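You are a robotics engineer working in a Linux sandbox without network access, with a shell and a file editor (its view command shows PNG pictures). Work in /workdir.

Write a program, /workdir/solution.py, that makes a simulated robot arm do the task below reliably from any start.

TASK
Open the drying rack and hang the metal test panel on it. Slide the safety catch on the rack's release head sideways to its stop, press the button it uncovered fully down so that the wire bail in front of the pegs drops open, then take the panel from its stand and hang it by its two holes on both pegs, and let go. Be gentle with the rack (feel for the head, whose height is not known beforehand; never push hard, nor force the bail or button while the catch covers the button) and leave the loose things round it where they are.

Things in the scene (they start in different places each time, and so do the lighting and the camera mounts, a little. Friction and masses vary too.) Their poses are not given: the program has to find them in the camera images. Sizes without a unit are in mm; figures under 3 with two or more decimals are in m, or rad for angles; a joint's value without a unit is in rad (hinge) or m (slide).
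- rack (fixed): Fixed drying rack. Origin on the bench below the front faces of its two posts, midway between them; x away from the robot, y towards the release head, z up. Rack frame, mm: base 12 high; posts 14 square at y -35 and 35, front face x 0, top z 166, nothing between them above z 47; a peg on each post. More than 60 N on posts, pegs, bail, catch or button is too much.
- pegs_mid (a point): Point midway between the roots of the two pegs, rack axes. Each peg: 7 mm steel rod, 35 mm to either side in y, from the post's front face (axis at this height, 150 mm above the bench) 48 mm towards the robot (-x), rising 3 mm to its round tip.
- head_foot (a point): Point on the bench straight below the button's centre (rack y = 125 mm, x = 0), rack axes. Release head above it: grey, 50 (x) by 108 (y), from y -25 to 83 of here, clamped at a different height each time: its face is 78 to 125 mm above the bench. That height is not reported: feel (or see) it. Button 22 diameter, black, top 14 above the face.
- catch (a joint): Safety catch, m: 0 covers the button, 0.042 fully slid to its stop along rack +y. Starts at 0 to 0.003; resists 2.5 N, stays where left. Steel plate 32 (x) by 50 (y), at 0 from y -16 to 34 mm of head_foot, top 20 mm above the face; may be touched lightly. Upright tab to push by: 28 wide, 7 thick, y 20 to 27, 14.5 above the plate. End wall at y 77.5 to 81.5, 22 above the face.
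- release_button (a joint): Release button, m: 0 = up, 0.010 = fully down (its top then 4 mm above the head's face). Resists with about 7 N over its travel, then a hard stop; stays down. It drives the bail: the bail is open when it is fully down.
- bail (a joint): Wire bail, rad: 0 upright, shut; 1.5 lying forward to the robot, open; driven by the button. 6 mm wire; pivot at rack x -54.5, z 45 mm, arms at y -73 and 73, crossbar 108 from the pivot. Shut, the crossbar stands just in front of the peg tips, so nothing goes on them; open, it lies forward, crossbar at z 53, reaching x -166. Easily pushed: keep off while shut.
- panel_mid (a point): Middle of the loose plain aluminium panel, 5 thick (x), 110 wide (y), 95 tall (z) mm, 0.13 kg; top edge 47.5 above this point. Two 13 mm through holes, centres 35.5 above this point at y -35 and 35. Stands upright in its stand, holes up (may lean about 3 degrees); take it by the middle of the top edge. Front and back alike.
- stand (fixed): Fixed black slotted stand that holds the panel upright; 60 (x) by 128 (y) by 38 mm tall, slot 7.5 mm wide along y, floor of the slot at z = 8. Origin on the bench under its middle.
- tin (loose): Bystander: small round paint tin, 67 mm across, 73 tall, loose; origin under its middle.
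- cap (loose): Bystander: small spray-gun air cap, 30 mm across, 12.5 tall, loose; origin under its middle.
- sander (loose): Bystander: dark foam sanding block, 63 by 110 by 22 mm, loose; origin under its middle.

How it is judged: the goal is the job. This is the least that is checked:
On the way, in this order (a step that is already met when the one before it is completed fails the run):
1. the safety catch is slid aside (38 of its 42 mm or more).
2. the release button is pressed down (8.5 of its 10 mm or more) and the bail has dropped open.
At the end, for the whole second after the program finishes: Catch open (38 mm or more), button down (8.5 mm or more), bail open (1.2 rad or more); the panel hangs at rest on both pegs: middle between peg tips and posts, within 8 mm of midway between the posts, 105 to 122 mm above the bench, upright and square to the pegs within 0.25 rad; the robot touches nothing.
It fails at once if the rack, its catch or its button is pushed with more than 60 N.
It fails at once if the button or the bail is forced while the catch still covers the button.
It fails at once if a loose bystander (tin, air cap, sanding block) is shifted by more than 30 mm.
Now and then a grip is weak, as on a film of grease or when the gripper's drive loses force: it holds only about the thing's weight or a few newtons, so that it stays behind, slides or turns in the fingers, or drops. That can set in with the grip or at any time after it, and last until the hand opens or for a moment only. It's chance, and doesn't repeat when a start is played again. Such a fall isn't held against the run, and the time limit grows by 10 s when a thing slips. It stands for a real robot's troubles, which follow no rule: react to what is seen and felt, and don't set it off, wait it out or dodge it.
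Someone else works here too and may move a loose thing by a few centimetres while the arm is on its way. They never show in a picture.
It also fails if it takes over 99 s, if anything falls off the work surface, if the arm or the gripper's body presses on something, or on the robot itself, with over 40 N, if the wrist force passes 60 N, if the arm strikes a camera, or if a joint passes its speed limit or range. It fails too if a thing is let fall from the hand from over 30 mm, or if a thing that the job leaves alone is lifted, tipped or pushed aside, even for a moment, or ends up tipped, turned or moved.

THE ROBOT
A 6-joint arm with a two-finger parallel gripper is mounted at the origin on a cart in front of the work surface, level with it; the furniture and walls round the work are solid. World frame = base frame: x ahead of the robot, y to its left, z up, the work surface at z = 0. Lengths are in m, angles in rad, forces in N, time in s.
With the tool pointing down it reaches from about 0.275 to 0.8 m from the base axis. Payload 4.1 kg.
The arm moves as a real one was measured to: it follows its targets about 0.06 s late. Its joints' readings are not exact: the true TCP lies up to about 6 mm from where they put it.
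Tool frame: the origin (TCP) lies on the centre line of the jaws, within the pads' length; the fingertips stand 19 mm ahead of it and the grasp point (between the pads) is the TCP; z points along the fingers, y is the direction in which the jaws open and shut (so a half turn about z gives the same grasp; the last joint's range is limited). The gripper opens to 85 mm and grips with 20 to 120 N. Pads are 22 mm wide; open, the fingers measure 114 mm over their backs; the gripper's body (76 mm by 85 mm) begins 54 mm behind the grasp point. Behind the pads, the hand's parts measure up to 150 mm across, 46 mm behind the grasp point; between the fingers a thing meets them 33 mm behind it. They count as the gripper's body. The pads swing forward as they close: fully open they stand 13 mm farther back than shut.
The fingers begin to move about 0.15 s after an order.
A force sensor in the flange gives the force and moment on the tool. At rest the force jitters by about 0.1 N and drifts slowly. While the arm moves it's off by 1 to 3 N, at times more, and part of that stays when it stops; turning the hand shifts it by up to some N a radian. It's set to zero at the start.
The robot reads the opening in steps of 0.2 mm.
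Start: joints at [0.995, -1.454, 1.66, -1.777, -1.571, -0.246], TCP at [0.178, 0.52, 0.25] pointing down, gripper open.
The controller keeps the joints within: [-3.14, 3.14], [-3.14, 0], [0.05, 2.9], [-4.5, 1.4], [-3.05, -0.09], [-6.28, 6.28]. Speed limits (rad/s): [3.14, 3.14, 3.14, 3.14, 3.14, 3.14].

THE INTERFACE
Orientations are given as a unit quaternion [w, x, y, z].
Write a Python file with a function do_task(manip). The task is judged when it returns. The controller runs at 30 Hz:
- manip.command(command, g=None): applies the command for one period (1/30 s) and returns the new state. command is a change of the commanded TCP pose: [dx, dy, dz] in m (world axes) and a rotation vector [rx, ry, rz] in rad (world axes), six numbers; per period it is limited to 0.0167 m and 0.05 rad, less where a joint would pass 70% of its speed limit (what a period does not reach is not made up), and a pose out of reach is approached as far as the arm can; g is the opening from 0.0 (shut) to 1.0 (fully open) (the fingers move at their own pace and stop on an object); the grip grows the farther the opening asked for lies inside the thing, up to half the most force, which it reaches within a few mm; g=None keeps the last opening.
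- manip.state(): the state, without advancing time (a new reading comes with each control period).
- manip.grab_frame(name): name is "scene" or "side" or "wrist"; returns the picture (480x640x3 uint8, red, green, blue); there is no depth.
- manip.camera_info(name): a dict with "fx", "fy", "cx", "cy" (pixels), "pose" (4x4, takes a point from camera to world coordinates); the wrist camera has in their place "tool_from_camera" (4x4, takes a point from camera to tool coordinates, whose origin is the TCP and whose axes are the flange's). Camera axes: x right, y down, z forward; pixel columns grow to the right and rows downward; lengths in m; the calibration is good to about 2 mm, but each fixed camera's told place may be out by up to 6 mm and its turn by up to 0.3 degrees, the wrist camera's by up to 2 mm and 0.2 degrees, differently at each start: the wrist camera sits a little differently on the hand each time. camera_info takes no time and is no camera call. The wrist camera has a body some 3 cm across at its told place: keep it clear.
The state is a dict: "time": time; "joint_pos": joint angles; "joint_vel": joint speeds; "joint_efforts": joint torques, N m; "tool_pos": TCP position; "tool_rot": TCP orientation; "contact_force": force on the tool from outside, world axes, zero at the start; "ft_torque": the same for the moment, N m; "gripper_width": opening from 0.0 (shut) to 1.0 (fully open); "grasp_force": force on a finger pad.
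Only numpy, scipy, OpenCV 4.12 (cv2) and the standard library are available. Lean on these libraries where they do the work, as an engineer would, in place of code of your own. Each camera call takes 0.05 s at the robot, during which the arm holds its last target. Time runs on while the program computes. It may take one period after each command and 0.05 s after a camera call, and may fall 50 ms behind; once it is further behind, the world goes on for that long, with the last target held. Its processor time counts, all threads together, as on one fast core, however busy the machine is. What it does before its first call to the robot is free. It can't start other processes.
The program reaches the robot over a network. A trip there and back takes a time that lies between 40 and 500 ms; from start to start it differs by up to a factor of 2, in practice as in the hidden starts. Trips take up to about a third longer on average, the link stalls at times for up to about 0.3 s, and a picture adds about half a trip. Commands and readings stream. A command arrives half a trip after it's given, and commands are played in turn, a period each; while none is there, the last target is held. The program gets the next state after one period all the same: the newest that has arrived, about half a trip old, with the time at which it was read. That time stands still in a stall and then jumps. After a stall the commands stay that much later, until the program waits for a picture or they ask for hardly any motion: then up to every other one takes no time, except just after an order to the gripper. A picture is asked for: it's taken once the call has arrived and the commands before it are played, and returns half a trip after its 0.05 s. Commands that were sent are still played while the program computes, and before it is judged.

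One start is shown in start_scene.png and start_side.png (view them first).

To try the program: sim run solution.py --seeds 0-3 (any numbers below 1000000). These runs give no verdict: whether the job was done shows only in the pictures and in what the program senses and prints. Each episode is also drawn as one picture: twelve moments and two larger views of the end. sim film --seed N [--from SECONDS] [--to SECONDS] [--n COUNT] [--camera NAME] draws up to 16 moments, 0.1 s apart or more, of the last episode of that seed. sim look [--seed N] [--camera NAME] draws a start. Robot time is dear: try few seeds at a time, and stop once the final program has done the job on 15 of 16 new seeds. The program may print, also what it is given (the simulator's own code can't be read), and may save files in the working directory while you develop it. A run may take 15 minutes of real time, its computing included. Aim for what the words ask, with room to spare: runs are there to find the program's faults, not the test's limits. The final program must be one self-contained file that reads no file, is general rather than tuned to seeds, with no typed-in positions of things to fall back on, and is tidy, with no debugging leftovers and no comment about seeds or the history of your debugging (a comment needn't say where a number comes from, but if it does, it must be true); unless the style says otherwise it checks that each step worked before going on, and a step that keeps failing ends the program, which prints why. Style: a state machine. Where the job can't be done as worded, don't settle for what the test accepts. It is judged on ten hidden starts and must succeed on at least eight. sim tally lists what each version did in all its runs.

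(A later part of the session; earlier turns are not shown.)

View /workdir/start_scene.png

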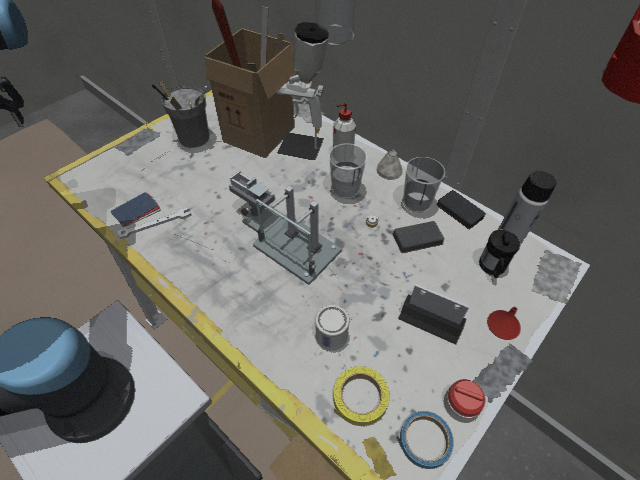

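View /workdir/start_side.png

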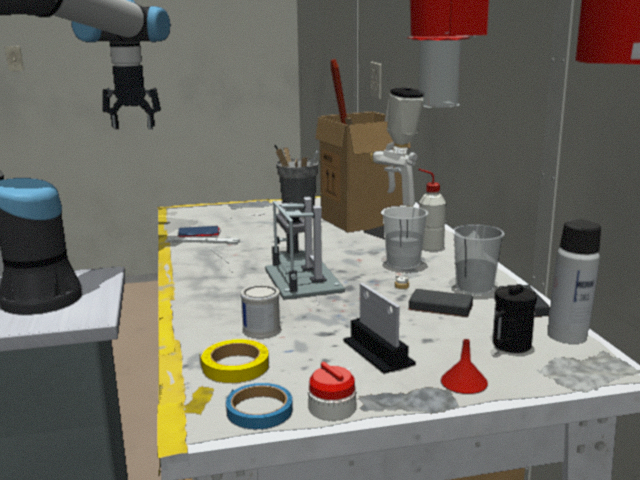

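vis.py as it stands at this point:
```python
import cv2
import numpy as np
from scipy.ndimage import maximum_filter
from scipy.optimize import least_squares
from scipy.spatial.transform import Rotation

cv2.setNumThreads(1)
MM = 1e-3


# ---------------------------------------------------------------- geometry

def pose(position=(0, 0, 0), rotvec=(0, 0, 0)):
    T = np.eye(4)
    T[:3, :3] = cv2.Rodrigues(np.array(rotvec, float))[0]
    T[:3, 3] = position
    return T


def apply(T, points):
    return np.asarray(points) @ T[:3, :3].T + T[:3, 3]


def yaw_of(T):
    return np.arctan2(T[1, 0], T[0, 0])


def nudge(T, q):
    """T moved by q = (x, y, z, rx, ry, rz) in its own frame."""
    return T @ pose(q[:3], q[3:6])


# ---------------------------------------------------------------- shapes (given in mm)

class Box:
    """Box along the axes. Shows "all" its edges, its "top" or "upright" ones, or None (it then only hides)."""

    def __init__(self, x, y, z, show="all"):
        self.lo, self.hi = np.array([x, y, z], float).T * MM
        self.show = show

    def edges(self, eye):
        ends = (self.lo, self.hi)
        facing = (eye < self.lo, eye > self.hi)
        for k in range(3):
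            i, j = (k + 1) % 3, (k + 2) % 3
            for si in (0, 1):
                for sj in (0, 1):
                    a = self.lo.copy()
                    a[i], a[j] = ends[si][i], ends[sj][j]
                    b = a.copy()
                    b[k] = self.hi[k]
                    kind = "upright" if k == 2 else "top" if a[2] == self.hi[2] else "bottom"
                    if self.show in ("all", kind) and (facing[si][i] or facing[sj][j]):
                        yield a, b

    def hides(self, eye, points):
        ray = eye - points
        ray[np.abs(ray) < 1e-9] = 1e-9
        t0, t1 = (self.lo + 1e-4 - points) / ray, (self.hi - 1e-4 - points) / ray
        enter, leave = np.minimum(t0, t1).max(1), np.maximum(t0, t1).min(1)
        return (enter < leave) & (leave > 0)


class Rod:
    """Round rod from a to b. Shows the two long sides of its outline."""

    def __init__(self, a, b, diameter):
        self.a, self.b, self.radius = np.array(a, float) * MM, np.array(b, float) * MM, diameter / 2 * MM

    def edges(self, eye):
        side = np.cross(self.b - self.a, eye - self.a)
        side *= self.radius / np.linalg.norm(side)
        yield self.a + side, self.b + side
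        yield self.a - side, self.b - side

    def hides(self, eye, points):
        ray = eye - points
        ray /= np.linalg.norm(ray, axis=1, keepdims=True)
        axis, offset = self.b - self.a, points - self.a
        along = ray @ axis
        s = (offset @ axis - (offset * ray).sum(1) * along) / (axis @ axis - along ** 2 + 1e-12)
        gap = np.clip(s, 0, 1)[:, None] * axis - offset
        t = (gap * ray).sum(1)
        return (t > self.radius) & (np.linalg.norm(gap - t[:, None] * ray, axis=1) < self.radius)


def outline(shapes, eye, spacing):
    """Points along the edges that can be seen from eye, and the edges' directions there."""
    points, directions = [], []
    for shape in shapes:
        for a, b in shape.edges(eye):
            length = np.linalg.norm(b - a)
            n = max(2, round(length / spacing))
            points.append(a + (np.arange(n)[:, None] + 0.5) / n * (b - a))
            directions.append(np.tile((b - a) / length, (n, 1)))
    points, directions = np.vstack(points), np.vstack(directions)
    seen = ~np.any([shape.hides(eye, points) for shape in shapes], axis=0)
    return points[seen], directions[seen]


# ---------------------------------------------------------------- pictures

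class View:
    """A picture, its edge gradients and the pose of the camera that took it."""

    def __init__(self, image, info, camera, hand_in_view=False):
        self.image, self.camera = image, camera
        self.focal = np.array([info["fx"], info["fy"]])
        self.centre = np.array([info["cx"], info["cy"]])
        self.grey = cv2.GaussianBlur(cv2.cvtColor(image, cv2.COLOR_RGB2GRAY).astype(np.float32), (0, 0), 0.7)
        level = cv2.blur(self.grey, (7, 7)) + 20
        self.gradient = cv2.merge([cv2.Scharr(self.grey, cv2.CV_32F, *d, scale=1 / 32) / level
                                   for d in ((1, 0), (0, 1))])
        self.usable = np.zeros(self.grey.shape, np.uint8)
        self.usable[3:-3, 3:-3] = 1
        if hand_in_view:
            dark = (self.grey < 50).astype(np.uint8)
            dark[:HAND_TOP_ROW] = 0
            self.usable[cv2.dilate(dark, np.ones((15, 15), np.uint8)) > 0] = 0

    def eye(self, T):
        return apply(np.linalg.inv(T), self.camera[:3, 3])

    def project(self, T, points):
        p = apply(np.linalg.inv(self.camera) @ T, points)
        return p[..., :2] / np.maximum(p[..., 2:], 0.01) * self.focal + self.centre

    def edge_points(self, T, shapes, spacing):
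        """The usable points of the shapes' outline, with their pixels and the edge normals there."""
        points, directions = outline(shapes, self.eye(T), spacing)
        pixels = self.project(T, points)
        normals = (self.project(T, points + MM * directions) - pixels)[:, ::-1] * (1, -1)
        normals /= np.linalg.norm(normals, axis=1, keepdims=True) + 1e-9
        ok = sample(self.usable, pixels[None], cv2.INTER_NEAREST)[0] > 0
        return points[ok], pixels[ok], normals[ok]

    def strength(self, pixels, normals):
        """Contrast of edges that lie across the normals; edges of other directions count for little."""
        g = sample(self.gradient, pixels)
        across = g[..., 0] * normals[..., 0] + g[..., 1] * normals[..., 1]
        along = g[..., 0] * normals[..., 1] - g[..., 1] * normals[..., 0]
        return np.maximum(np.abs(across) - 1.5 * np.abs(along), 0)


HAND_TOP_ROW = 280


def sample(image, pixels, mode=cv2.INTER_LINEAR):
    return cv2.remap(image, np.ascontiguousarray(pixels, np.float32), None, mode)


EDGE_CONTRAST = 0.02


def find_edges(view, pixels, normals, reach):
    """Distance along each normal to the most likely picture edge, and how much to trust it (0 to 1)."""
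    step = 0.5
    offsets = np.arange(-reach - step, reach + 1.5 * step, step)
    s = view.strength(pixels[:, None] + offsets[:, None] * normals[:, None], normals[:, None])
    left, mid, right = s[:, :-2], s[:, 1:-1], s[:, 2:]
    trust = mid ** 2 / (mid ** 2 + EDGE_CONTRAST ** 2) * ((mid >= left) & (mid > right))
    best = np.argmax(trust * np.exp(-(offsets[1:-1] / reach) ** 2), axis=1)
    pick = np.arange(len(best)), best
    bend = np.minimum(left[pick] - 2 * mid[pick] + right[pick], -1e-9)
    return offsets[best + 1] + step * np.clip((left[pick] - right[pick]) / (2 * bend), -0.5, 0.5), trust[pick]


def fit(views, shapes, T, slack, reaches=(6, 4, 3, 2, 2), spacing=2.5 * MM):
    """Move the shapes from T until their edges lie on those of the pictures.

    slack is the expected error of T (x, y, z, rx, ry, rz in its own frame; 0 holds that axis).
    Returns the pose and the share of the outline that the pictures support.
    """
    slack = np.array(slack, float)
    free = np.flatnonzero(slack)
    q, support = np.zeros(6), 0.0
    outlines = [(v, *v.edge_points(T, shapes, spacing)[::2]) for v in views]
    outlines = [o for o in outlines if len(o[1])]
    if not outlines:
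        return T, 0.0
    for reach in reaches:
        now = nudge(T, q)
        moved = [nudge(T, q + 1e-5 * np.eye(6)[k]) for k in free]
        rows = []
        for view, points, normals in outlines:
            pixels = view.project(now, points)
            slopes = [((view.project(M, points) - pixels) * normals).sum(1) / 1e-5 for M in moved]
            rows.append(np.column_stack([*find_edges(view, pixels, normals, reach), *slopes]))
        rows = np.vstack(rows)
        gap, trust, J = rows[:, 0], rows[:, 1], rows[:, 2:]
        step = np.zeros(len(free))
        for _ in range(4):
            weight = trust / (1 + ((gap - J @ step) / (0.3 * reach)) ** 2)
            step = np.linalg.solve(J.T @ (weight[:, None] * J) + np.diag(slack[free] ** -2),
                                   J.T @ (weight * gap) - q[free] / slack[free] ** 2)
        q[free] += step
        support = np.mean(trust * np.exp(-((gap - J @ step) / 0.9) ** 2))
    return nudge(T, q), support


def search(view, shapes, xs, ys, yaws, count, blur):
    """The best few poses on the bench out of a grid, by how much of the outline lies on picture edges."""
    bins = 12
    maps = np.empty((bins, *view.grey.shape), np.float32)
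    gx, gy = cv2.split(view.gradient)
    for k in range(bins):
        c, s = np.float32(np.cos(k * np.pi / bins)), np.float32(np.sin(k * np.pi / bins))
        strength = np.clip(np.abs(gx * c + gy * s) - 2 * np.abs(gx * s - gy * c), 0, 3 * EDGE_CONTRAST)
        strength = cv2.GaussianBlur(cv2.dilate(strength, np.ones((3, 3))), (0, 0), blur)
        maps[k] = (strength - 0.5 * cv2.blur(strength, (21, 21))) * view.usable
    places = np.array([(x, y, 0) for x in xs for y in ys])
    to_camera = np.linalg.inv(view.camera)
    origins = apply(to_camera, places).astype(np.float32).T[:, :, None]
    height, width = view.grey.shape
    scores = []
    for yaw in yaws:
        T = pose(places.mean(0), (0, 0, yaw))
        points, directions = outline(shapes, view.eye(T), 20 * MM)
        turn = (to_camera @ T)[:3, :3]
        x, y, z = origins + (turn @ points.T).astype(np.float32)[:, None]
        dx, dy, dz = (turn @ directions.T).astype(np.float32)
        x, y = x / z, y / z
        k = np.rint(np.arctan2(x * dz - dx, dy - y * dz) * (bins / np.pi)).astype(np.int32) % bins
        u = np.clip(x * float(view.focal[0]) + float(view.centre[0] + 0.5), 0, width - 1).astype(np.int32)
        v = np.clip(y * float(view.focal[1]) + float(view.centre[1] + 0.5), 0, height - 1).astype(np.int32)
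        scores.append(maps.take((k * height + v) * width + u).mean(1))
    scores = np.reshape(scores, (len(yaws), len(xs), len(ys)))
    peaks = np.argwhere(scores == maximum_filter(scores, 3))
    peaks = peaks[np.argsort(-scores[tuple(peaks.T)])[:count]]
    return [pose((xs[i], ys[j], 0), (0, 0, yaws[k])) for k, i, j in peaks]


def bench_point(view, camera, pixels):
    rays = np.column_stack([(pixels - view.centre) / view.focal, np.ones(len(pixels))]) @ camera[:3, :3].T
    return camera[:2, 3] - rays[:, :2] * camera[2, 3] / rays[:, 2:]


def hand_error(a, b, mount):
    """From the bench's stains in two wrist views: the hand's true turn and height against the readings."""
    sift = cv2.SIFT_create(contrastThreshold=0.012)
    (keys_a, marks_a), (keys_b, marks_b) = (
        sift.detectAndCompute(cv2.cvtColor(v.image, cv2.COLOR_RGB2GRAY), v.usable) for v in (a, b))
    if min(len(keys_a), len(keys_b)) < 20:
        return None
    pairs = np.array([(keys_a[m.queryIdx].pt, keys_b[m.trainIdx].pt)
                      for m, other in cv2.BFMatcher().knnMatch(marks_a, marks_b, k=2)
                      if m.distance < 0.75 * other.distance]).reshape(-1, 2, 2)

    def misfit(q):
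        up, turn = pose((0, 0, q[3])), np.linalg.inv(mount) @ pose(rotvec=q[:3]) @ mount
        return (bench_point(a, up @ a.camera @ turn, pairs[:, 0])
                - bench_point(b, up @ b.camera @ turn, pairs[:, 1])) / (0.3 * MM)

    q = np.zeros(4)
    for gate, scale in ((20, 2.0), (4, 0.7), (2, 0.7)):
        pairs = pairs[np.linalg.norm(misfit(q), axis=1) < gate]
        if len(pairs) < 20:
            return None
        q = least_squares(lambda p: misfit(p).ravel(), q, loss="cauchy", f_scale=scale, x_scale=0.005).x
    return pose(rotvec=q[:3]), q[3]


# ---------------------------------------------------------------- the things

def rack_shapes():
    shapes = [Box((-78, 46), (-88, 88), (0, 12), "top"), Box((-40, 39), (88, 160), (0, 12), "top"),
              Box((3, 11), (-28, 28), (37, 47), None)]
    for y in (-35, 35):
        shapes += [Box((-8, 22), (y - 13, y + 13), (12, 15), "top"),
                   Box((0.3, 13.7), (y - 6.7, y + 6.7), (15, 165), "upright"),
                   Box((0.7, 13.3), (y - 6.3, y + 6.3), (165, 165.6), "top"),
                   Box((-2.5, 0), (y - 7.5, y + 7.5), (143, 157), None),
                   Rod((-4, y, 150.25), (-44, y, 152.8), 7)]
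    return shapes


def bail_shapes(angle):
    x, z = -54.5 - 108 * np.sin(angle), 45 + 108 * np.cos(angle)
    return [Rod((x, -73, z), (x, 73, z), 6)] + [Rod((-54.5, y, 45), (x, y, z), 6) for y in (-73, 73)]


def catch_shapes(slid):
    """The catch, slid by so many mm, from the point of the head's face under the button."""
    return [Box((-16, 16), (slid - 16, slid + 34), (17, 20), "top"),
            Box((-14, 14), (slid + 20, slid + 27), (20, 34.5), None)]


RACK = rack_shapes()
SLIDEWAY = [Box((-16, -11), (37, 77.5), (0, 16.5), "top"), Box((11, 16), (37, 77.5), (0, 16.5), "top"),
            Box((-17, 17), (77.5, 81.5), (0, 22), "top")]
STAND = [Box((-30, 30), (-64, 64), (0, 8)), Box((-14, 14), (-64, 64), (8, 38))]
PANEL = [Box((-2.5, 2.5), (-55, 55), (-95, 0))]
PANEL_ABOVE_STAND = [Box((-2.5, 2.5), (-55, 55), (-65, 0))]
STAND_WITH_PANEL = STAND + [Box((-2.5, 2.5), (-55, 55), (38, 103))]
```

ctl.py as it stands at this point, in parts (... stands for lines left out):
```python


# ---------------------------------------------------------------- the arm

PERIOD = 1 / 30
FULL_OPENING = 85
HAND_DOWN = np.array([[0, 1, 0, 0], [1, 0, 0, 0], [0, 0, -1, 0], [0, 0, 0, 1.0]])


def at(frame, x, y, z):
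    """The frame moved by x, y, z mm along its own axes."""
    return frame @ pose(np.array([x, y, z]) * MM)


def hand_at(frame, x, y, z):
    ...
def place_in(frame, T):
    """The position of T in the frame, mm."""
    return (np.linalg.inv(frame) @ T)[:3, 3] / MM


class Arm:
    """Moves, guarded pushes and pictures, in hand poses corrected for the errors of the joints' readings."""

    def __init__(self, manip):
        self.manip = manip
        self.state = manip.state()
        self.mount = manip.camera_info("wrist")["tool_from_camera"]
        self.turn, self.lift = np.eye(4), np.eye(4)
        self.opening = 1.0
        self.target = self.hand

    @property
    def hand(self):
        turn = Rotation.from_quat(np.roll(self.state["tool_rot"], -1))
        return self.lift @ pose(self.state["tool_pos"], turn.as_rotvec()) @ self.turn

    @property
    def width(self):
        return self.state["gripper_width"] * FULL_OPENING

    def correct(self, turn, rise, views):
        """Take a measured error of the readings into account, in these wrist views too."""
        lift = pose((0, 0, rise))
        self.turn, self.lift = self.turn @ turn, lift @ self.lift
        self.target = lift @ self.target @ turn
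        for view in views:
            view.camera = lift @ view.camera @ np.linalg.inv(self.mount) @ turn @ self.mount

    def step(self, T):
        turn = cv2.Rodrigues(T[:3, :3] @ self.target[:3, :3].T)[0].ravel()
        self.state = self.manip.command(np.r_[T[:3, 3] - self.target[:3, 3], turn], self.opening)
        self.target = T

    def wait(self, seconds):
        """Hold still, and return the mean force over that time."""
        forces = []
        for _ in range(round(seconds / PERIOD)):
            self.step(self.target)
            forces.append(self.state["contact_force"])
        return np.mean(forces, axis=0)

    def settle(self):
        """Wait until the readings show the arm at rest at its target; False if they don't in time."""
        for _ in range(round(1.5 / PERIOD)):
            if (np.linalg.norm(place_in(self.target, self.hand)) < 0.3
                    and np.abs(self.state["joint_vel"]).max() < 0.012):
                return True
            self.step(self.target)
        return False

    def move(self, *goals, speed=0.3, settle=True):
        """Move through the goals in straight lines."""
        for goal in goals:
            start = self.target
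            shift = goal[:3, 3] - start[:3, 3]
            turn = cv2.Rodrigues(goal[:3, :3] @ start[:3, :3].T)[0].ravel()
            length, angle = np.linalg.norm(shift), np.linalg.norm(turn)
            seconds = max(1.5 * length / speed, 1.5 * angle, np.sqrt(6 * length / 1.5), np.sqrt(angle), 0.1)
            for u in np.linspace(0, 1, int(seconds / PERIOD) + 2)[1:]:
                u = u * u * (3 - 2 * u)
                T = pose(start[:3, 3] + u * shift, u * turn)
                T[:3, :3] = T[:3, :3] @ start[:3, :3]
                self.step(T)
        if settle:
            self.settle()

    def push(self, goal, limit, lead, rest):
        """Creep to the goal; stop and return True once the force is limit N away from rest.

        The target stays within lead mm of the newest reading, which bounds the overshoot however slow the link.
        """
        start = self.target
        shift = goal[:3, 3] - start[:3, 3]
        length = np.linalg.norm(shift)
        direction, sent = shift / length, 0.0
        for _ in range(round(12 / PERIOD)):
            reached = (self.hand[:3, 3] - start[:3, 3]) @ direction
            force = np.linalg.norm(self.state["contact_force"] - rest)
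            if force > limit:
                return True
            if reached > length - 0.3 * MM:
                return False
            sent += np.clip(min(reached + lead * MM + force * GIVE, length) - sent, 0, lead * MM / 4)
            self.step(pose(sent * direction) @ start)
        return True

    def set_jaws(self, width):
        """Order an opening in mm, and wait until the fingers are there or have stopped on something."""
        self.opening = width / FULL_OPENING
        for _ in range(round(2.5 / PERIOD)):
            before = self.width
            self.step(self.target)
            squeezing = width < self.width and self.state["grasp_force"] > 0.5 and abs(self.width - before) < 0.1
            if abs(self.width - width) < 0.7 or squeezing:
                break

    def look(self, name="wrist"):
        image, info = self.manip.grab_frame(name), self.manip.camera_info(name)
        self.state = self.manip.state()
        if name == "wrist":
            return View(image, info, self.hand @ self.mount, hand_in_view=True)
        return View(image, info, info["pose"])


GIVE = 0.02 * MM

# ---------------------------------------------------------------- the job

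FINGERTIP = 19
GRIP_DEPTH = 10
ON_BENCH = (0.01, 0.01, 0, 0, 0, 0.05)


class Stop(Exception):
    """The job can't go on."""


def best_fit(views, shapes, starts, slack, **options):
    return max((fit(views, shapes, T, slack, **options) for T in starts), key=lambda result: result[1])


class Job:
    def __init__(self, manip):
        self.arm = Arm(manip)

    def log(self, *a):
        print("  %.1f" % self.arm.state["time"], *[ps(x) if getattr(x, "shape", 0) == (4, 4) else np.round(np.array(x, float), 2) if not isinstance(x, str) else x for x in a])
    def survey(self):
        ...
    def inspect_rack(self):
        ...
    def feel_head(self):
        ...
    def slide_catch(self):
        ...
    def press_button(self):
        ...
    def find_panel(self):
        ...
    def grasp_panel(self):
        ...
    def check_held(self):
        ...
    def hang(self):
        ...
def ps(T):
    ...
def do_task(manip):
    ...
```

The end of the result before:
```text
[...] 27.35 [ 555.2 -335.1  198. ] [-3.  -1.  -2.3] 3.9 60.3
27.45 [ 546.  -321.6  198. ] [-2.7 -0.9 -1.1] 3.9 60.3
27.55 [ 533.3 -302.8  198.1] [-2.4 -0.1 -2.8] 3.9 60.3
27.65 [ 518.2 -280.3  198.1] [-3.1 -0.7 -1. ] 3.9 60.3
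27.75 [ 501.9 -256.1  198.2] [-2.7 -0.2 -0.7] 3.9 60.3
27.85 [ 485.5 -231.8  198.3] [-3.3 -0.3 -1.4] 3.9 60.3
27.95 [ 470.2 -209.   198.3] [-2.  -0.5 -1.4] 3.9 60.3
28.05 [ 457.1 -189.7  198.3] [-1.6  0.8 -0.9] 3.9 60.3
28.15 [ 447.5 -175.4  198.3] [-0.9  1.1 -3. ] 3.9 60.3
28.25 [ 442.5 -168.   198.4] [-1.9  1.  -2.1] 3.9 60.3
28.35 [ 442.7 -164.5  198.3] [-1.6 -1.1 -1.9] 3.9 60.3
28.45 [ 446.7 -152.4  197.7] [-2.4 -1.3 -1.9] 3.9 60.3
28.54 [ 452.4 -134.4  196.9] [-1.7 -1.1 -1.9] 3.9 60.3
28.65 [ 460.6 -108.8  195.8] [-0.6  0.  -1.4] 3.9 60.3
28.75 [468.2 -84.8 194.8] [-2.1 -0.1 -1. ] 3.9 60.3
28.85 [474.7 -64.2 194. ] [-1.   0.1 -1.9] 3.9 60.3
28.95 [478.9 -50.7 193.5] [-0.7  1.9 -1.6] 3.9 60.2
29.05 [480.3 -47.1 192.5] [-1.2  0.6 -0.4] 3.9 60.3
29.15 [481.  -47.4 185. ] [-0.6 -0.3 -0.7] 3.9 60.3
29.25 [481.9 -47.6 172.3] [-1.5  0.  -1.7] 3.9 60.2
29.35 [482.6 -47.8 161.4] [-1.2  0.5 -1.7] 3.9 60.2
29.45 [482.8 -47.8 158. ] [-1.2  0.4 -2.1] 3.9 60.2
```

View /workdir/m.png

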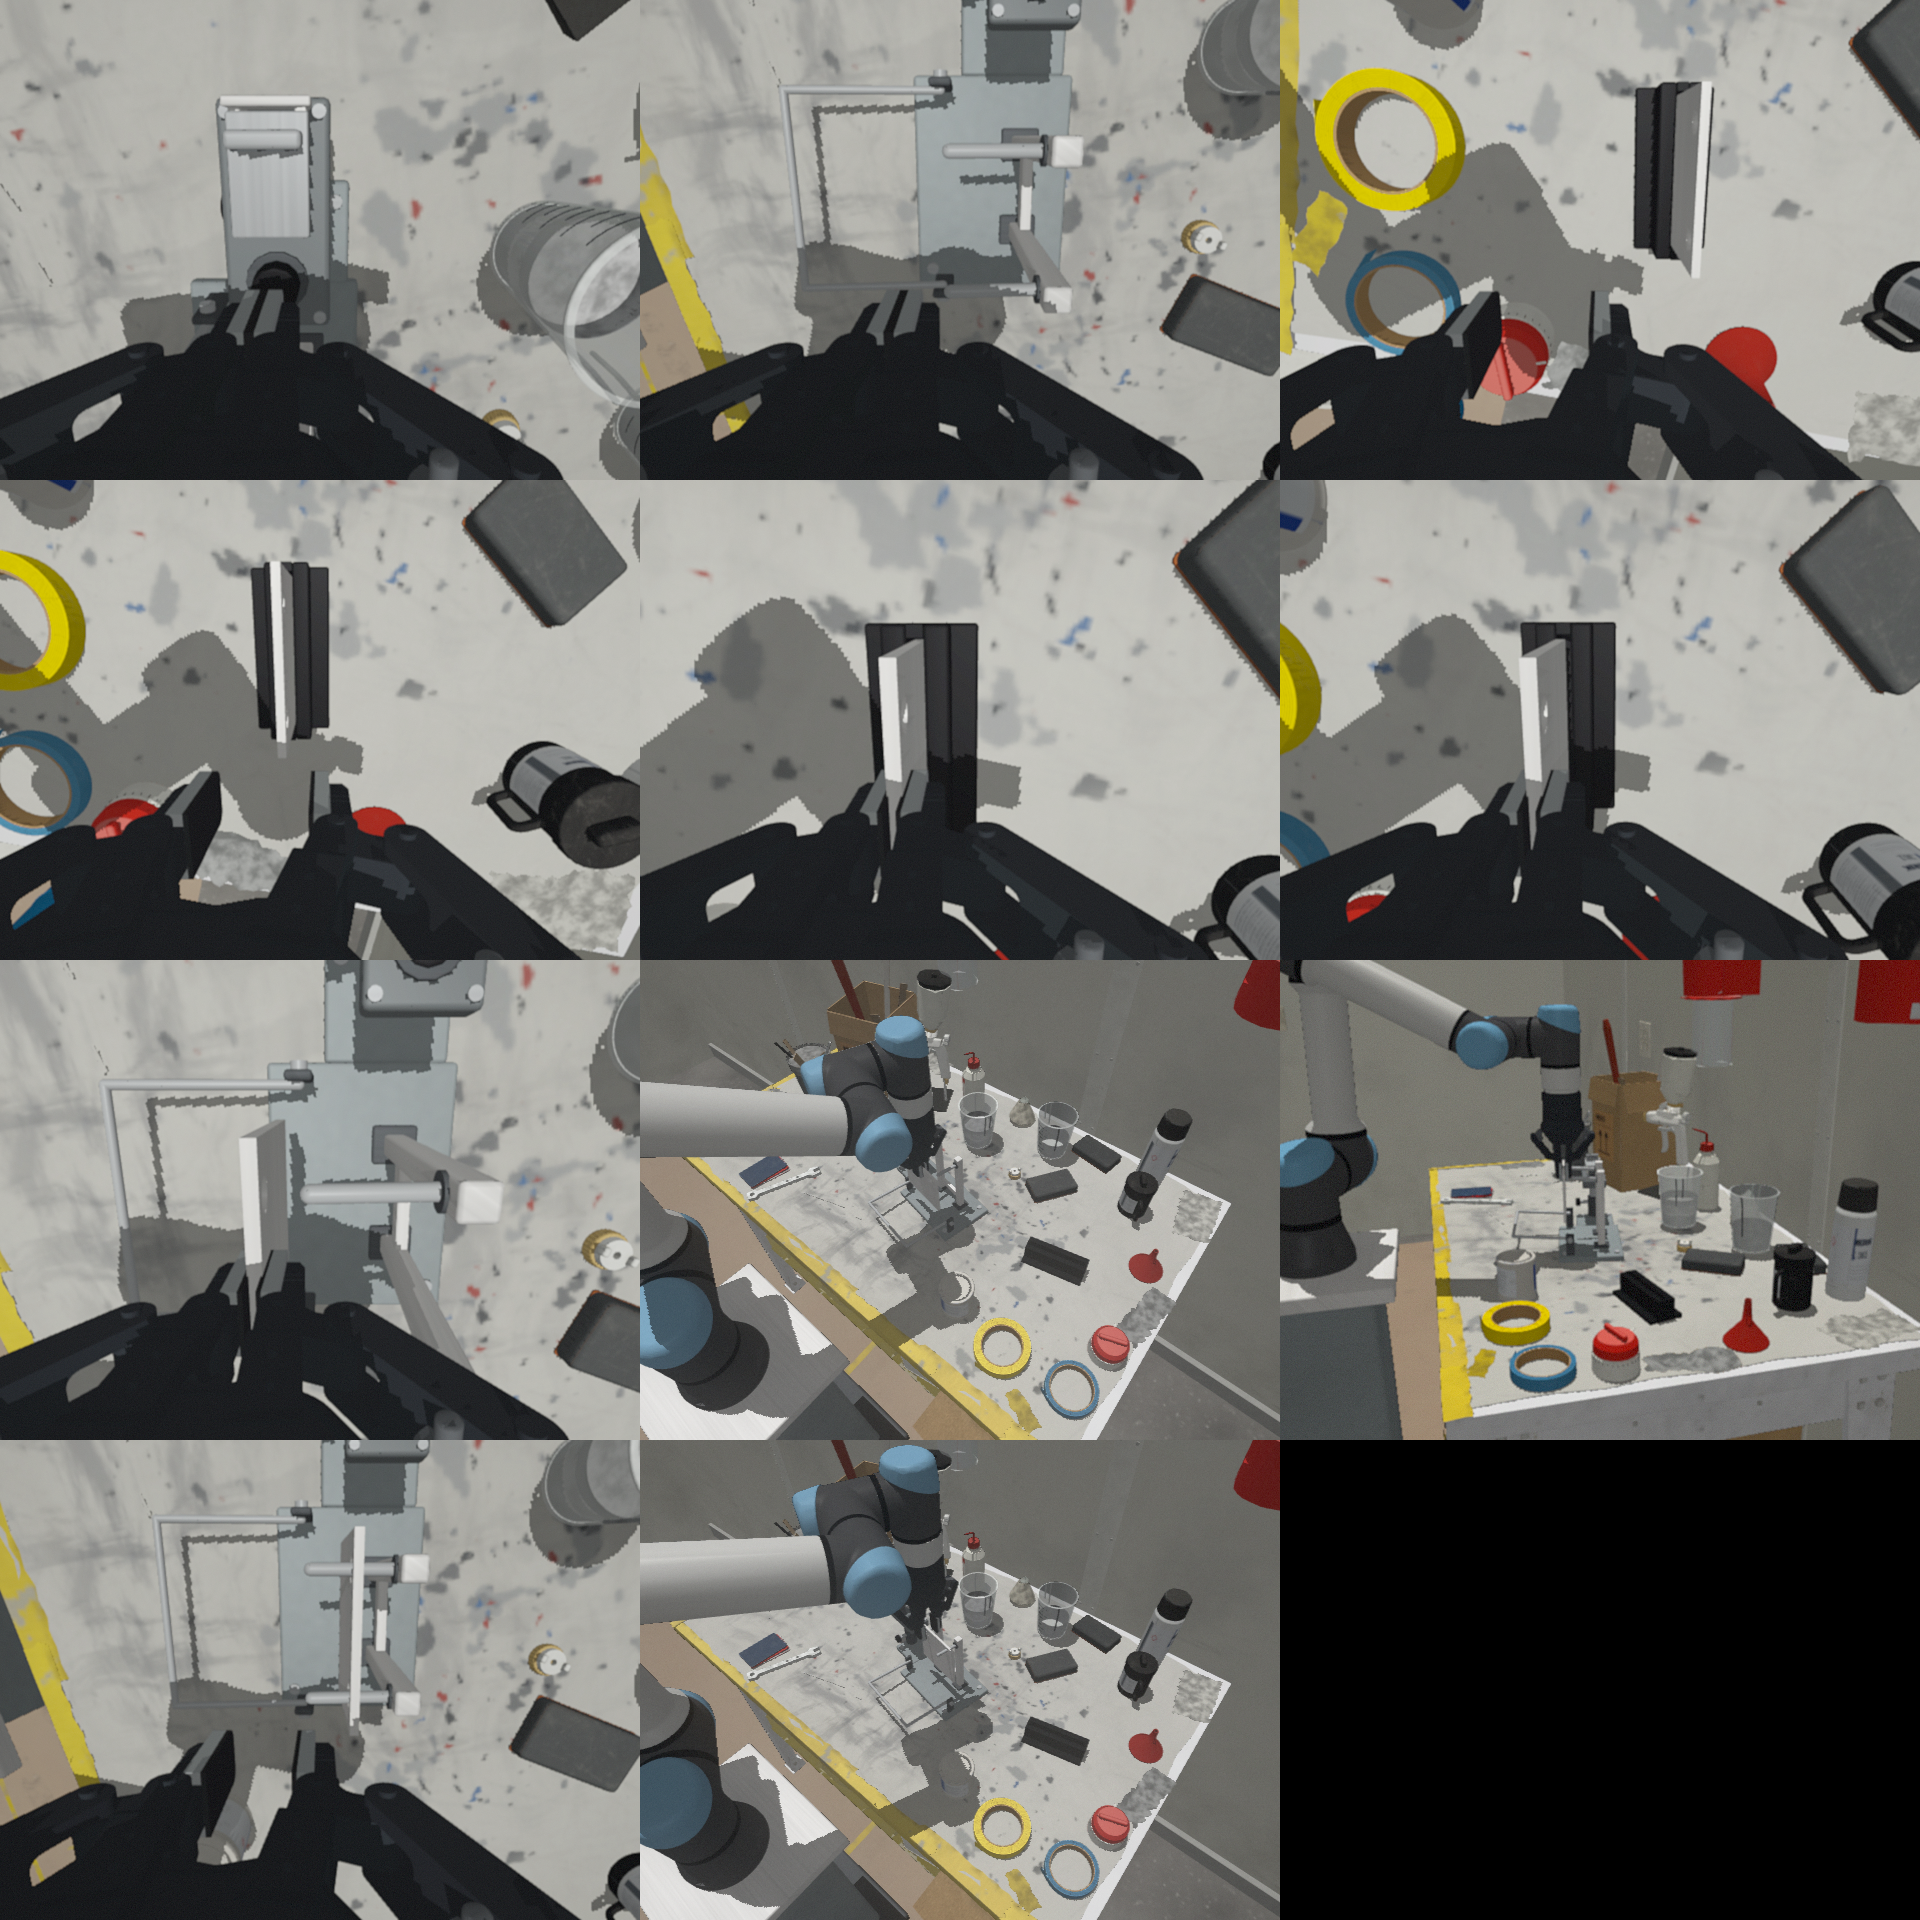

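```bash
cd /workdir; python3 - <<'E'
s=open('vis.py').read()
s=s.replace('''"""Box along the axes. Shows "all" its edges, its "top" or "upright" ones, or None (it then only hides)."""''','''"""Box along the axes. It shows the kinds of edges named; with none named it only hides what is behind it."""''')
s=s.replace('show="all"','show="top upright bottom"').replace('if self.show in ("all", kind) and','if kind in self.show and').replace('), None)]','), "")]').replace('157), None)','157), "")')
s=s.replace('''PANEL_ABOVE_STAND = [Box((-2.5, 2.5), (-55, 55), (-65, 0))]''','''PANEL_IN_SLOT = [Box((-2.5, 2.5), (-55, 55), (-60, 0), "top upright")]''')
s=s.replace('''PANEL = [Box''','''STAND_WITH_PANEL = STAND + [Box((-2.5, 2.5), (-55, 55), (38, 103), "top upright")]
# The panel's own frame lies in the middle of its top edge.
PANEL = [Box''').replace('''STAND_WITH_PANEL = STAND + [Box((-2.5, 2.5), (-55, 55), (38, 103))]\n''','')
s=s.replace('HAND_TOP_ROW = 280\n\n\n','').replace('EDGE_CONTRAST = 0.02\n\n\n','').replace('class View:','HAND_TOP_ROW = 280\nEDGE_CONTRAST = 0.02\n\n\nclass View:')
s=s.replace('''def search(''','''def best_fit(views, shapes, starts, slack, **options):
    return max((fit(views, shapes, T, slack, **options) for T in starts), key=lambda result: result[1])


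def search(''')
open('vis.py','w').write(s)
c=open('ctl.py').read()
c=c[:c.index('GIVE = 0.02')].rstrip()+'\n'
c=c.replace('FULL_OPENING = 85\n','FULL_OPENING = 85\nGIVE = 0.05 * MM  # a little less than the arm yields per newton\n')
open('arm.py','w').write(c)
E
cat > job.py <<'E'


# ---------------------------------------------------------------- the job (lengths in mm)

FINGERTIP = 19       # ahead of the TCP
HEAD_Y = 125
PLATE_TOP = 20       # above the head's face
STANDING_TOP = 103   # the panel's top edge in the stand
GRIP_DEPTH = 17      # TCP below the panel's top edge
JAWS_OPEN = 35
CARRY_TOP = 195      # the panel's top edge on its way to the rack
PEG_TIP_X, HANG_X = -48, -20
ON_BENCH = (0.01, 0.01, 0, 0, 0, 0.05)
THREADING_OFFSETS = [(0, 0), (0, 0), (0, 3), (0, -3), (3, 0), (-3, 0)]


def threaded_top(x):
    """Height of the panel's top edge when its holes are centred on the pegs at this x."""
    return 150 + 3 * x / PEG_TIP_X + 12


def roll_in(frame, T):
    """How far the panel is turned in its own plane."""
    turn = frame[:3, :3].T @ T[:3, :3]
    return np.arctan2(turn[2, 1], turn[2, 2])


class Stop(Exception):
    """The job can't go on."""


class Job:
    """The state machine: each state is a method that does one step, checks it and returns the next state."""

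    def __init__(self, manip):
        self.arm = Arm(manip)
        self.failures = Counter()
        self.rack = self.stand = None
        self.head = None       # the head's face under the button, as seen
        self.felt_head = None  # the same, at the height where the fingertips felt it
        self.panel = None      # the panel in its stand
        self.gripped = None    # the panel in the hand's frame, when the jaws closed
        self.held = None       # the same, when last seen

    def run(self):
        state = self.survey
        while state:
            state = state()

    def say(self, text):
        print(f"[{self.arm.state['time']:5.1f} s] {text}")

    def retry(self, state, problem, detail="", tries=3):
        self.failures[problem] += 1
        if self.failures[problem] >= tries:
            raise Stop(f"{problem} {detail}, {tries} times")
        self.say(f"{problem} {detail}: back to {state.__name__}")
        return state

    def rise(self, height=215):
        """Lift the hand straight up to where it clears everything on the rack."""
        up = height - self.arm.target[2, 3] / MM
        if up > 0:
            self.arm.move(pose((0, 0, up * MM)) @ self.arm.target, settle=False)

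    # -- the rack

    def survey(self):
        view = self.arm.look("scene")
        grid = np.arange(0.35, 0.75, 0.007), np.arange(-0.55, 0.4, 0.007), np.arange(-0.7, 0.71, 0.1)
        (self.rack, rack_support), (self.stand, stand_support) = (
            best_fit([view], shapes, search(view, shapes, *grid), ON_BENCH, reaches=(4, 3, 2, 2), spacing=5 * MM)
            for shapes in (RACK + bail_shapes(0), STAND_WITH_PANEL))
        DBG(self, "survey", self.rack, rack_support, self.stand, stand_support)
        if min(rack_support, stand_support) < 0.25:
            return self.retry(self.survey, "rack or stand not seen")
        return self.inspect_rack

    def inspect_rack(self):
        arm = self.arm
        arm.opening = 0.0
        self.rise()
        views = []
        for x, y in ((-85, 90), (-5, 90), (-40, -25)):
            arm.move(hand_at(self.rack, x, y, 225))
            views.append(arm.look())
        error = hand_error(views[0], views[1], arm.mount)
        if error is None:
            return self.retry(self.inspect_rack, "too few marks seen on the bench")
        arm.correct(*error, views)
        starts = [at(self.rack, x, y, 0) for x in (-12, -6, 0, 6, 12) for y in (-12, -6, 0, 6, 12)]
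        rack, rack_support = best_fit(views[2:], RACK + bail_shapes(0), starts, ON_BENCH, reaches=(8, 6, 4, 3, 2, 2))
        starts = [at(rack, 0, HEAD_Y, z) for z in range(76, 130, 3)]
        self.head, head_support = best_fit(views[:2], SLIDEWAY + catch_shapes(1.5), starts,
                                           (0.001, 0.001, 0.003, 0, 0, 0), reaches=(4, 3, 2))
        DBG(self, "inspect", error[0], error[1] / MM, rack, rack_support, place_in(rack, self.head), head_support)
        if rack_support < 0.25 or head_support < 0.3:
            return self.retry(self.inspect_rack, "rack not recognised from above")
        self.rack = rack
        return self.feel_head

    def feel_head(self):
        """Touch the catch's plate lightly, to learn the head's height in terms of the fingertips."""
        arm = self.arm
        touching = PLATE_TOP + FINGERTIP
        arm.move(hand_at(self.rack, 0, HEAD_Y, 215), hand_at(self.rack, 0, HEAD_Y, 125 + touching + 10))
        rest = arm.wait(0.2)
        touched = (arm.push(hand_at(self.head, 0, 0, touching + 5), 6, 2, rest)
                   or arm.push(hand_at(self.head, 0, 0, touching - 7), 3, 0.7, arm.wait(0.2)))
        higher = place_in(self.head, arm.hand)[2] - touching
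        DBG(self, "felt", touched, higher)
        if not touched or abs(higher) > 4.5:
            return self.retry(self.inspect_rack, "head not felt where it was seen", f"({higher:+.1f} mm)")
        self.felt_head = at(self.head, 0, 0, higher)
        self.say(f"head's face felt at {self.felt_head[2, 3] / MM:.1f} mm")
        return self.slide_catch

    def slide_catch(self):
        arm = self.arm
        height = PLATE_TOP + FINGERTIP + 5
        arm.move(hand_at(self.felt_head, 0, 0, height))
        rest = arm.wait(0.2)
        stopped = (arm.push(hand_at(self.felt_head, 0, 46, height), 12, 3, rest)
                   or arm.push(hand_at(self.felt_head, 0, 57, height), 9, 0.8, rest))
        DBG(self, "slide", stopped, place_in(self.felt_head, arm.hand))
        arm.move(hand_at(self.felt_head, 0, 0, height + 10))
        catch, support = best_fit([arm.look()], catch_shapes(0), [at(self.head, 0, y, 0) for y in range(0, 44, 2)],
                                  (0.001, 0.002, 0, 0, 0, 0), reaches=(4, 3, 2))
        slid = place_in(self.head, catch)[1]
        DBG(self, "catch", slid, support)
        if not stopped or support < 0.3 or slid < 39:
            return self.retry(self.slide_catch, "catch not at its stop", f"({slid:.1f} mm)")
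        self.say(f"catch at its stop, seen slid by {slid:.1f} mm")
        return self.press_button

    def press_button(self):
        arm = self.arm
        arm.move(hand_at(self.felt_head, 0, 0, FINGERTIP + 17))
        rest = arm.wait(0.2)
        stopped = (arm.push(hand_at(self.felt_head, 0, 0, FINGERTIP + 6), 16, 1.5, rest)
                   or arm.push(hand_at(self.felt_head, 0, 0, FINGERTIP + 1), 16, 0.6, rest))
        pressed = 14 + FINGERTIP - place_in(self.felt_head, arm.hand)[2]
        if not stopped or pressed < 9.2:
            return self.retry(self.press_button, "button not fully down", f"({pressed:.1f} mm)")
        self.say(f"button down by {pressed:.1f} mm")
        return self.check_bail

    def check_bail(self):
        arm = self.arm
        self.rise()
        arm.move(hand_at(self.rack, -60, -25, 225))
        view = arm.look()
        support = {angle: fit([view], bail_shapes(angle), self.rack, (0.001, 0.001, 0.001, 0, 0, 0), (3, 2))[1]
                   for angle in (0, 1.5)}
        rack, s = fit([view], RACK, self.rack, ON_BENCH, reaches=(3, 2, 2))
        DBG(self, "bail", list(support.values()), np.linalg.inv(self.rack) @ rack, s)
        if support[1.5] < support[0]:
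            arm.move(hand_at(self.rack, 0, HEAD_Y, 215))
            return self.retry(self.press_button, "bail still shut")
        self.say("bail open")
        return self.find_panel

    # -- the panel

    def find_panel(self):
        arm = self.arm
        arm.opening = JAWS_OPEN / FULL_OPENING
        self.rise()
        views = []
        for x in (-65, 15):
            arm.move(hand_at(self.stand, x, -40, 205))
            views.append(arm.look())
        starts = [at(self.stand, x, y, 0) for x in (-12, -6, 0, 6, 12) for y in (-10, 0, 10)]
        stand, stand_support = best_fit(views, STAND + [Box((-5, 5), (-60, 60), (38, STANDING_TOP), "")], starts,
                                        ON_BENCH, reaches=(10, 8, 6, 4, 3, 2, 2), spacing=4 * MM)
        starts = [at(at(stand, 0, y, 23) @ pose(rotvec=(0, lean, 0)), 0, 0, STANDING_TOP - 23)
                  for lean in (-0.05, 0, 0.05) for y in range(-30, 31, 6)]
        self.panel, panel_support = best_fit(views, PANEL_IN_SLOT, starts, (0.002, 0.004, 0.002, 0.01, 0.03, 0.02))
        DBG(self, "stand", np.linalg.inv(self.stand) @ stand, stand_support, np.linalg.inv(stand) @ self.panel, panel_support)
        if stand_support < 0.25:
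            return self.retry(self.find_panel, "stand not recognised from above")
        self.stand = stand
        if panel_support < 0.35:
            return self.retry(self.find_panel, "the panel is not in its stand", tries=2)
        return self.grasp_panel

    def grasp_panel(self):
        arm = self.arm
        top = at(self.stand, 0, place_in(self.stand, self.panel)[1], STANDING_TOP)
        arm.move(hand_at(top, 0, 0, FINGERTIP + 6))
        if arm.push(hand_at(top, 0, 0, FINGERTIP - 6), 6, 2, arm.wait(0.2)):
            return self.retry(self.find_panel, "fingers met something over the stand")
        arm.move(hand_at(top, 0, 0, -GRIP_DEPTH))
        arm.set_jaws(0)
        starts = [at(top, x, y, 0) for x in (-2, 0, 2) for y in range(-30, 31, 3)]
        panel, support = best_fit([arm.look()], PANEL_IN_SLOT, starts, (0.002, 0.002, 0, 0, 0.003, 0.01),
                                  spacing=1.5 * MM)
        self.gripped = self.held = np.linalg.inv(arm.hand) @ panel
        DBG(self, "gripped", HAND_DOWN @ self.held, support, arm.width, arm.state["grasp_force"])
        if not self.holding() or support < 0.3 or abs(place_in(top, panel)[1]) > 6:
            arm.set_jaws(JAWS_OPEN)
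            return self.retry(self.find_panel, "panel not gripped by its middle", tries=4)
        return self.lift_panel

    def holding(self):
        return 2 < self.arm.width < 8

    def see_grip(self, shapes=PANEL):
        """See how the panel sits between the pads now. Returns how far it has slipped, or None if it is gone."""
        view, hand = self.arm.look(), self.arm.hand
        if not self.holding():
            return None
        slack = (0.0002, 0.004, 0.004, 0.05, 0.002, 0.002)
        panel, support = fit([view], shapes, hand @ self.held, slack, spacing=1.5 * MM)
        pads = at(hand @ self.gripped, 0, 0, -GRIP_DEPTH)
        starts = [at(pads @ pose(rotvec=(roll, 0, 0)), 0, 0, GRIP_DEPTH - down)
                  for roll in np.arange(-0.5, 0.51, 0.1) for down in (0, 8, 16, 24, 32)]
        other, other_support = best_fit([view], shapes, starts, slack, spacing=1.5 * MM)
        DBG(self, "see", np.linalg.inv(hand @ self.gripped) @ panel, support, np.linalg.inv(hand @ self.gripped) @ other, other_support, self.arm.width, self.arm.state["grasp_force"])
        if other_support > support + 0.05:
            panel, support = other, other_support
        self.held = np.linalg.inv(hand) @ panel
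        holes = np.array([(0, -35, -12), (0, 35, -12)]) * MM
        return np.linalg.norm(apply(self.held, holes) - apply(self.gripped, holes), axis=1).max() / MM

    def lift_panel(self):
        """Check that the panel comes along while the slot still guides it."""
        arm = self.arm
        gripping = arm.target
        arm.move(pose((0, 0, 20 * MM)) @ gripping, speed=0.1)
        slipped = self.see_grip(PANEL_IN_SLOT)
        if slipped is None or slipped > 3:
            arm.push(gripping, 5, 2, arm.wait(0.1))
            arm.set_jaws(JAWS_OPEN)
            return self.retry(self.find_panel, "panel slipped on lifting", tries=4)
        return self.carry_panel

    def bring_panel(self, *places, **options):
        """Move the middle of the panel's top edge through these places in the rack's frame."""
        self.arm.move(*(self.panel_at(*place) for place in places), **options)

    def panel_at(self, x, y, z):
        return at(self.rack, x, y, z) @ np.linalg.inv(self.held)

    def carry_panel(self):
        self.arm.move(pose((0, 0, (CARRY_TOP - STANDING_TOP - 20) * MM)) @ self.arm.target, settle=False)
        self.bring_panel((-75, -125, CARRY_TOP), (-62, 0, CARRY_TOP), (-62, 0, threaded_top(PEG_TIP_X)))
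        return self.thread_panel

    def thread_panel(self):
        arm = self.arm
        if self.see_grip() is None:
            return self.retry(self.find_panel, "panel lost on the way")
        dy, dz = THREADING_OFFSETS[self.failures["holes missed the pegs"]]
        self.bring_panel((-56, dy, threaded_top(PEG_TIP_X) + dz))
        rest = arm.wait(0.2)
        blocked = (arm.push(self.panel_at(-41, dy, threaded_top(-41) + dz), 6, 2, rest)
                   or arm.push(self.panel_at(HANG_X, dy, threaded_top(HANG_X) + dz), 8, 3, rest))
        DBG(self, "thread", blocked, arm.state["contact_force"] - rest)
        if not blocked:
            return self.seat_panel
        self.back_off()
        return self.retry(self.thread_panel, "holes missed the pegs", tries=len(THREADING_OFFSETS))

    def back_off(self):
        x = place_in(self.rack, self.arm.target @ self.held)[0]
        self.arm.move(pose(self.rack[:3, 0] * (-62 - x) * MM) @ self.arm.target, speed=0.05)

    def seat_panel(self):
        arm = self.arm
        PROBE(self)
        seated = arm.push(pose((0, 0, -7 * MM)) @ arm.target, 2.5, 0.6, arm.wait(0.3))
        self.see_grip()
        panel = arm.hand @ self.held
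        DBG(self, "seat", seated, np.linalg.inv(self.rack) @ panel)
        if self.holding() and not seated and abs(place_in(self.rack, panel)[2] - threaded_top(HANG_X) + 3) > 5:
            self.back_off()
            return self.retry(self.thread_panel, "pegs don't carry the panel")
        return self.release_panel

    def release_panel(self):
        arm = self.arm
        arm.set_jaws(25)
        self.rise()
        arm.move(hand_at(self.rack, -65, -35, 240))
        starts = [at(self.rack, x, 0, threaded_top(x) - 3) for x in range(-44, -3, 3)]
        panel, support = best_fit([arm.look()], PANEL, starts, (0.003, 0.003, 0.001, 0.01, 0.03, 0.03))
        x, y, z = place_in(self.rack, panel)
        DBG(self, "hung", np.linalg.inv(self.rack) @ panel, support)
        if support < 0.3:
            raise Stop("the panel is not seen on the pegs")
        self.say(f"done: the panel hangs {-x:.0f} mm from the posts, {y:+.1f} mm off their middle")
        return None


def do_task(manip):
    job = Job(manip)
    try:
        job.run()
    except Stop as reason:
        job.say(f"stopped: {reason}")
E
sed -i '1i from collections import Counter\n' vis.py
sed -i 's/def search(view, shapes, xs, ys, yaws, count, blur)/def search(view, shapes, xs, ys, yaws, count=8)/; s/(0, 0), blur)/(0, 0), 1.0)/' vis.py
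cat >> rec.py <<'E'


def ps(T):
    return "%s %s" % ((T[:3, 3] * 1e3).round(1), np.degrees(Rotation.from_matrix(T[:3, :3]).as_euler("xyz")).round(1))
def DBG(self, *a):
    print("  %.1f" % self.arm.state["time"], *[ps(x) if getattr(x, "shape", 0) == (4, 4) else np.round(np.array(x, float), 2) if not isinstance(x, str) else x for x in a])
def PROBE(self):
    arm = self.arm; T = arm.target; rest = arm.wait(0.3); out = []
    for d in ((0, 7, 0), (0, -7, 0), (0, 0, 7)):
        arm.push(pose(self.rack[:3, :3] @ d * MM) @ T, 2.5, 0.6, rest)
        out.append((self.rack[:3, :3].T @ (arm.hand - T)[:3, 3] / MM)[1 + (d[2] != 0)]); arm.move(T)
    DBG(self, "PROBE", out)
E
cat vis.py arm.py job.py rec.py > try.py; time sim run try.py --seeds 1-4
```

```text
seed 1: ran (49.4 s, 2.04 s of it while the program computed)
  peaks (forces smoothed over 0.04 s; joint_speed as a share of its limit): {'wrist_N': 24.84, 'joint_speed': 0.32}
  printed:
      0.1 survey [538.5   5.3   0. ] [0.  0.  9.8] 0.46 [ 532.8 -345.9    0. ] [ 0.   0.  10.5] 0.55
      5.8 inspect [0. 0. 0.] [-0.3  0.2  0.8] -2.8 [533.2   8.1   0. ] [ 0.   0.  10.6] 0.41 [ -0.07 124.2  114.54] 0.48
      11.1 felt 1.0 0.4
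    [ 11.1 s] head's face felt at 114.9 mm
      17.0 slide 1.0 [ 0.01 52.35 43.99]
      17.9 catch 42.41 0.58
    [ 17.9 s] catch at its stop, seen slid by 42.4 mm
    [ 21.3 s] button down by 10.1 mm
      23.1 bail [0.05 0.5 ] [0.5 0.2 0. ] [0.  0.  0.1] 0.45
    [ 23.1 s] bail open
      26.3 stand [0.4 3.7 0. ] [0.  0.  0.1] 0.42 [ -0.1  -1.  103.1] [ 0.2 -0.2 -0.1] 0.73
      30.2 gripped [-2.4 -0.5 16.8] [ 0.   0.1 -0.1] 0.78 4.22 60.86
      32.3 see [ 0.  -0.  -0.2] [ 0. -0. -0.] 0.68 [ 0.  -0.  -0.2] [ 0. -0. -0.] 0.68 4.22 60.75
      35.8 see [-0.  -0.1 -0.2] [ 0. -0.  0.] 0.59 [-0.1 -0.1 -0.6] [ 0.  -0.   0.1] 0.59 4.22 61.16
      39.5 thread 0.0 [ 0.4  -0.23 -0.01]
      44.2 PROBE [ 2.75 -3.69  2.65]
      45.9 see [ 0.  -0.   0.1] [ 0.1 -0.1  0.1] 0.56 [-0.  -0.1 -0.1] [ 0.1 -0.   0.1] 0.56 4.22 62.16
      45.9 seat 1.0 [-19.9   0.  159.8] [ 0. -0.  0.]
      48.0 hung [-20.5   1.7 161.1] [0.2 1.1 0.2] 0.57
    [ 48.0 s] done: the panel hangs 20 mm from the posts, +1.7 mm off their middle
    data/run_214590117.pk
seed 2: ran (48.63 s, 2.01 s of it while the program computed)
  peaks (forces smoothed over 0.04 s; joint_speed as a share of its limit): {'wrist_N': 21.84, 'joint_speed': 0.26}
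  printed:
      0.1 survey [515.7 -55.2   0. ] [ 0.   0.  -9.3] 0.47 [ 499.2 -363.6    0. ] [0.  0.  2.2] 0.56
      5.8 inspect [0. 0. 0.] [-0.2  0.1  0.6] -2.4 [517.4 -57.9   0. ] [ 0.   0.  -9.2] 0.42 [ -0.44 125.38  84.44] 0.54
      13.3 felt 1.0 0.85
    [ 13.3 s] head's face felt at 85.3 mm
      18.5 slide 1.0 [-0.02 52.54 43.96]
      19.6 catch 41.91 0.75
    [ 19.6 s] catch at its stop, seen slid by 41.9 mm
    [ 22.6 s] button down by 10.1 mm
      24.5 bail [0.06 0.55] [ 0.5 -0.5  0. ] [0.  0.  0.1] 0.47
    [ 24.5 s] bail open
      27.4 stand [ 6.3 -2.2  0. ] [0.  0.  0.7] 0.44 [  0.2  -0.1 103.2] [ 0.3 -0.2  0.1] 0.58
      31.1 gripped [-0.7 -0.1 16.9] [ 0.   0.  -0.2] 0.76 4.22 59.09
      32.0 see [0.2 0.  0.9] [ 0.2 -0.  -0. ] 0.77 [0.2 0.  0.9] [ 0.2 -0.  -0. ] 0.77 4.22 58.78
      35.4 see [ 0.1 -0.1  0.7] [ 0.1  0.1 -0. ] 0.73 [ 0.1 -0.2  0.2] [ 0.1  0.1 -0. ] 0.73 4.22 58.78
      38.9 thread 0.0 [0.14 0.11 0.03]
      43.9 PROBE [ 3.38 -2.94  3.75]
      45.2 see [ 0.2 -0.1  1.3] [ 0.   0.1 -0. ] 0.77 [ 0.1 -0.2  0.5] [ 0.1  0.1 -0. ] 0.77 4.22 60.32
      45.2 seat 1.0 [-19.9   0.1 161.1] [-0.1  0.   0. ]
      47.2 hung [-20.8   0.4 160. ] [-0.2  1.   0.1] 0.6
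    [ 47.2 s] done: the panel hangs 21 mm from the posts, +0.4 mm off their middle
    data/run_214589921.pk
seed 3: ran (54.93 s, 2.54 s of it while the program computed)
  peaks (forces smoothed over 0.04 s; joint_speed as a share of its limit): {'wrist_N': 26.67, 'joint_speed': 0.32}
  printed:
      0.2 survey [505.8 -66.5   0. ] [0. 0. 4.] 0.41 [ 512.3 -331.2    0. ] [ 0.   0.  -3.9] 0.6
      6.0 inspect [0. 0. 0.] [-0.3  0.2  0.7] -3.51 [505.1 -62.    0. ] [0.  0.  2.2] 0.41 [  0.2  125.21  97.22] 0.47
      13.2 felt 1.0 0.57
    [ 13.2 s] head's face felt at 97.8 mm
      18.6 slide 1.0 [ 0.01 50.29 43.97]
      19.5 catch 41.04 0.53
    [ 19.5 s] catch at its stop, seen slid by 41.0 mm
    [ 22.7 s] button down by 10.1 mm
      24.6 bail [0.04 0.54] [0.5 0.  0. ] [0.  0.  0.2] 0.43
    [ 24.6 s] bail open
      27.4 stand [1.2 4.4 0. ] [ 0.   0.  -0.1] 0.44 [ -0.1   0.2 102.8] [ 0.1 -0.5 -0. ] 0.6
      31.3 gripped [-0.8  9.2 16.9] [ 0.  -0.   0.2] 0.69 4.22 59.19
    [ 31.9 s] panel not gripped by its middle : back to find_panel
      34.6 stand [-0.1  0.1  0. ] [ 0.   0.  -0.1] 0.42 [ -1.2  -0.3 102.9] [ 0.3 -0.4  0.1] 0.6
      38.4 gripped [-0.9  9.4 16.9] [0.  0.  0.2] 0.71 4.22 60.0
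    [ 39.1 s] panel not gripped by its middle : back to find_panel
      41.8 stand [ 0.  -0.1  0. ] [ 0.  0. -0.] 0.43 [ -1.2  -0.2 102.8] [ 0.3 -0.3  0.1] 0.6
      45.7 gripped [-0.9  9.4 16.9] [0.  0.  0.2] 0.72 4.22 60.0
    [ 46.3 s] panel not gripped by its middle : back to find_panel
      49.0 stand [0. 0. 0.] [ 0.  0. -0.] 0.43 [ -1.2  -0.2 103.2] [ 0.4 -0.3  0.1] 0.59
      52.9 gripped [-0.9  9.4 16.9] [0.  0.  0.2] 0.71 4.22 59.97
    [ 53.5 s] stopped: panel not gripped by its middle , 4 times
    data/run_214593698.pk
seed 4: ran (56.5 s, 2.03 s of it while the program computed)
  peaks (forces smoothed over 0.04 s; joint_speed as a share of its limit): {'wrist_N': 20.08, 'joint_speed': 0.34}
  printed:
      0.1 survey [562.9 -37.1   0. ] [ 0.   0.  -9.5] 0.5 [ 510.  -319.9    0. ] [ 0.   0.  16.1] 0.52
      6.0 inspect [0. 0. 0.] [-0.3  0.2  0.8] -1.19 [565.2 -33.7   0. ] [ 0.   0.  -9.2] 0.45 [  0.27 125.12 112.32] 0.43
      10.4 felt 1.0 3.15
    [ 10.4 s] head's face felt at 115.5 mm
      15.0 slide 1.0 [ 0.07 50.13 44.01]
      15.9 catch 41.25 0.58
    [ 15.9 s] catch at its stop, seen slid by 41.3 mm
    [ 28.5 s] button not fully down (7.6 mm): back to press_button
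    [ 31.5 s] button down by 10.1 mm
      33.2 bail [0.05 0.55] [ 0.4 -0.3  0. ] [ 0.   0.  -0.2] 0.44
    [ 33.2 s] bail open
      36.2 stand [5.4 2.2 0. ] [0.  0.  0.4] 0.44 [  0.1   0.2 103.5] [ 0.1 -0.3 -0.1] 0.63
      40.0 gripped [-0.9 -0.4 16.9] [0. 0. 0.] 0.73 4.22 58.97
      40.8 see [ 0.1 -0.   0.5] [ 0.1 -0.  -0. ] 0.74 [ 0.1 -0.   0.5] [ 0.1 -0.  -0. ] 0.74 4.22 58.76
      43.9 see [ 0.1 -0.1  0.6] [-0.1  0.1 -0. ] 0.73 [ 0.1 -0.2  0.1] [-0.  0.  0.] 0.73 4.22 58.7
      47.3 thread 0.0 [-0.01 -0.27 -0.  ]
      51.9 PROBE [ 2.74 -3.61  3.72]
      53.1 see [ 0.2 -0.1  0.8] [-0.   0.1  0. ] 0.71 [ 0.  -0.2 -0.2] [0. 0. 0.] 0.71 4.22 59.78
      53.1 seat 1.0 [-19.9   0.  160.8] [0. 0. 0.]
      55.1 hung [-20.7  -0.1 159.7] [0.  0.7 0.1] 0.7
    [ 55.1 s] done: the panel hangs 21 mm from the posts, -0.1 mm off their middle
    data/run_214594339.pk
seed 1 drawn, picture: /workdir/pics/film_19_1.png
seed 2 drawn, picture: /workdir/pics/film_19_2.png
seed 3 drawn, picture: /workdir/pics/film_19_3.png
seed 4 drawn, picture: /workdir/pics/film_19_4.png
4 run

real	0m40.443s
user	0m0.024s
sys	0m0.000s
```

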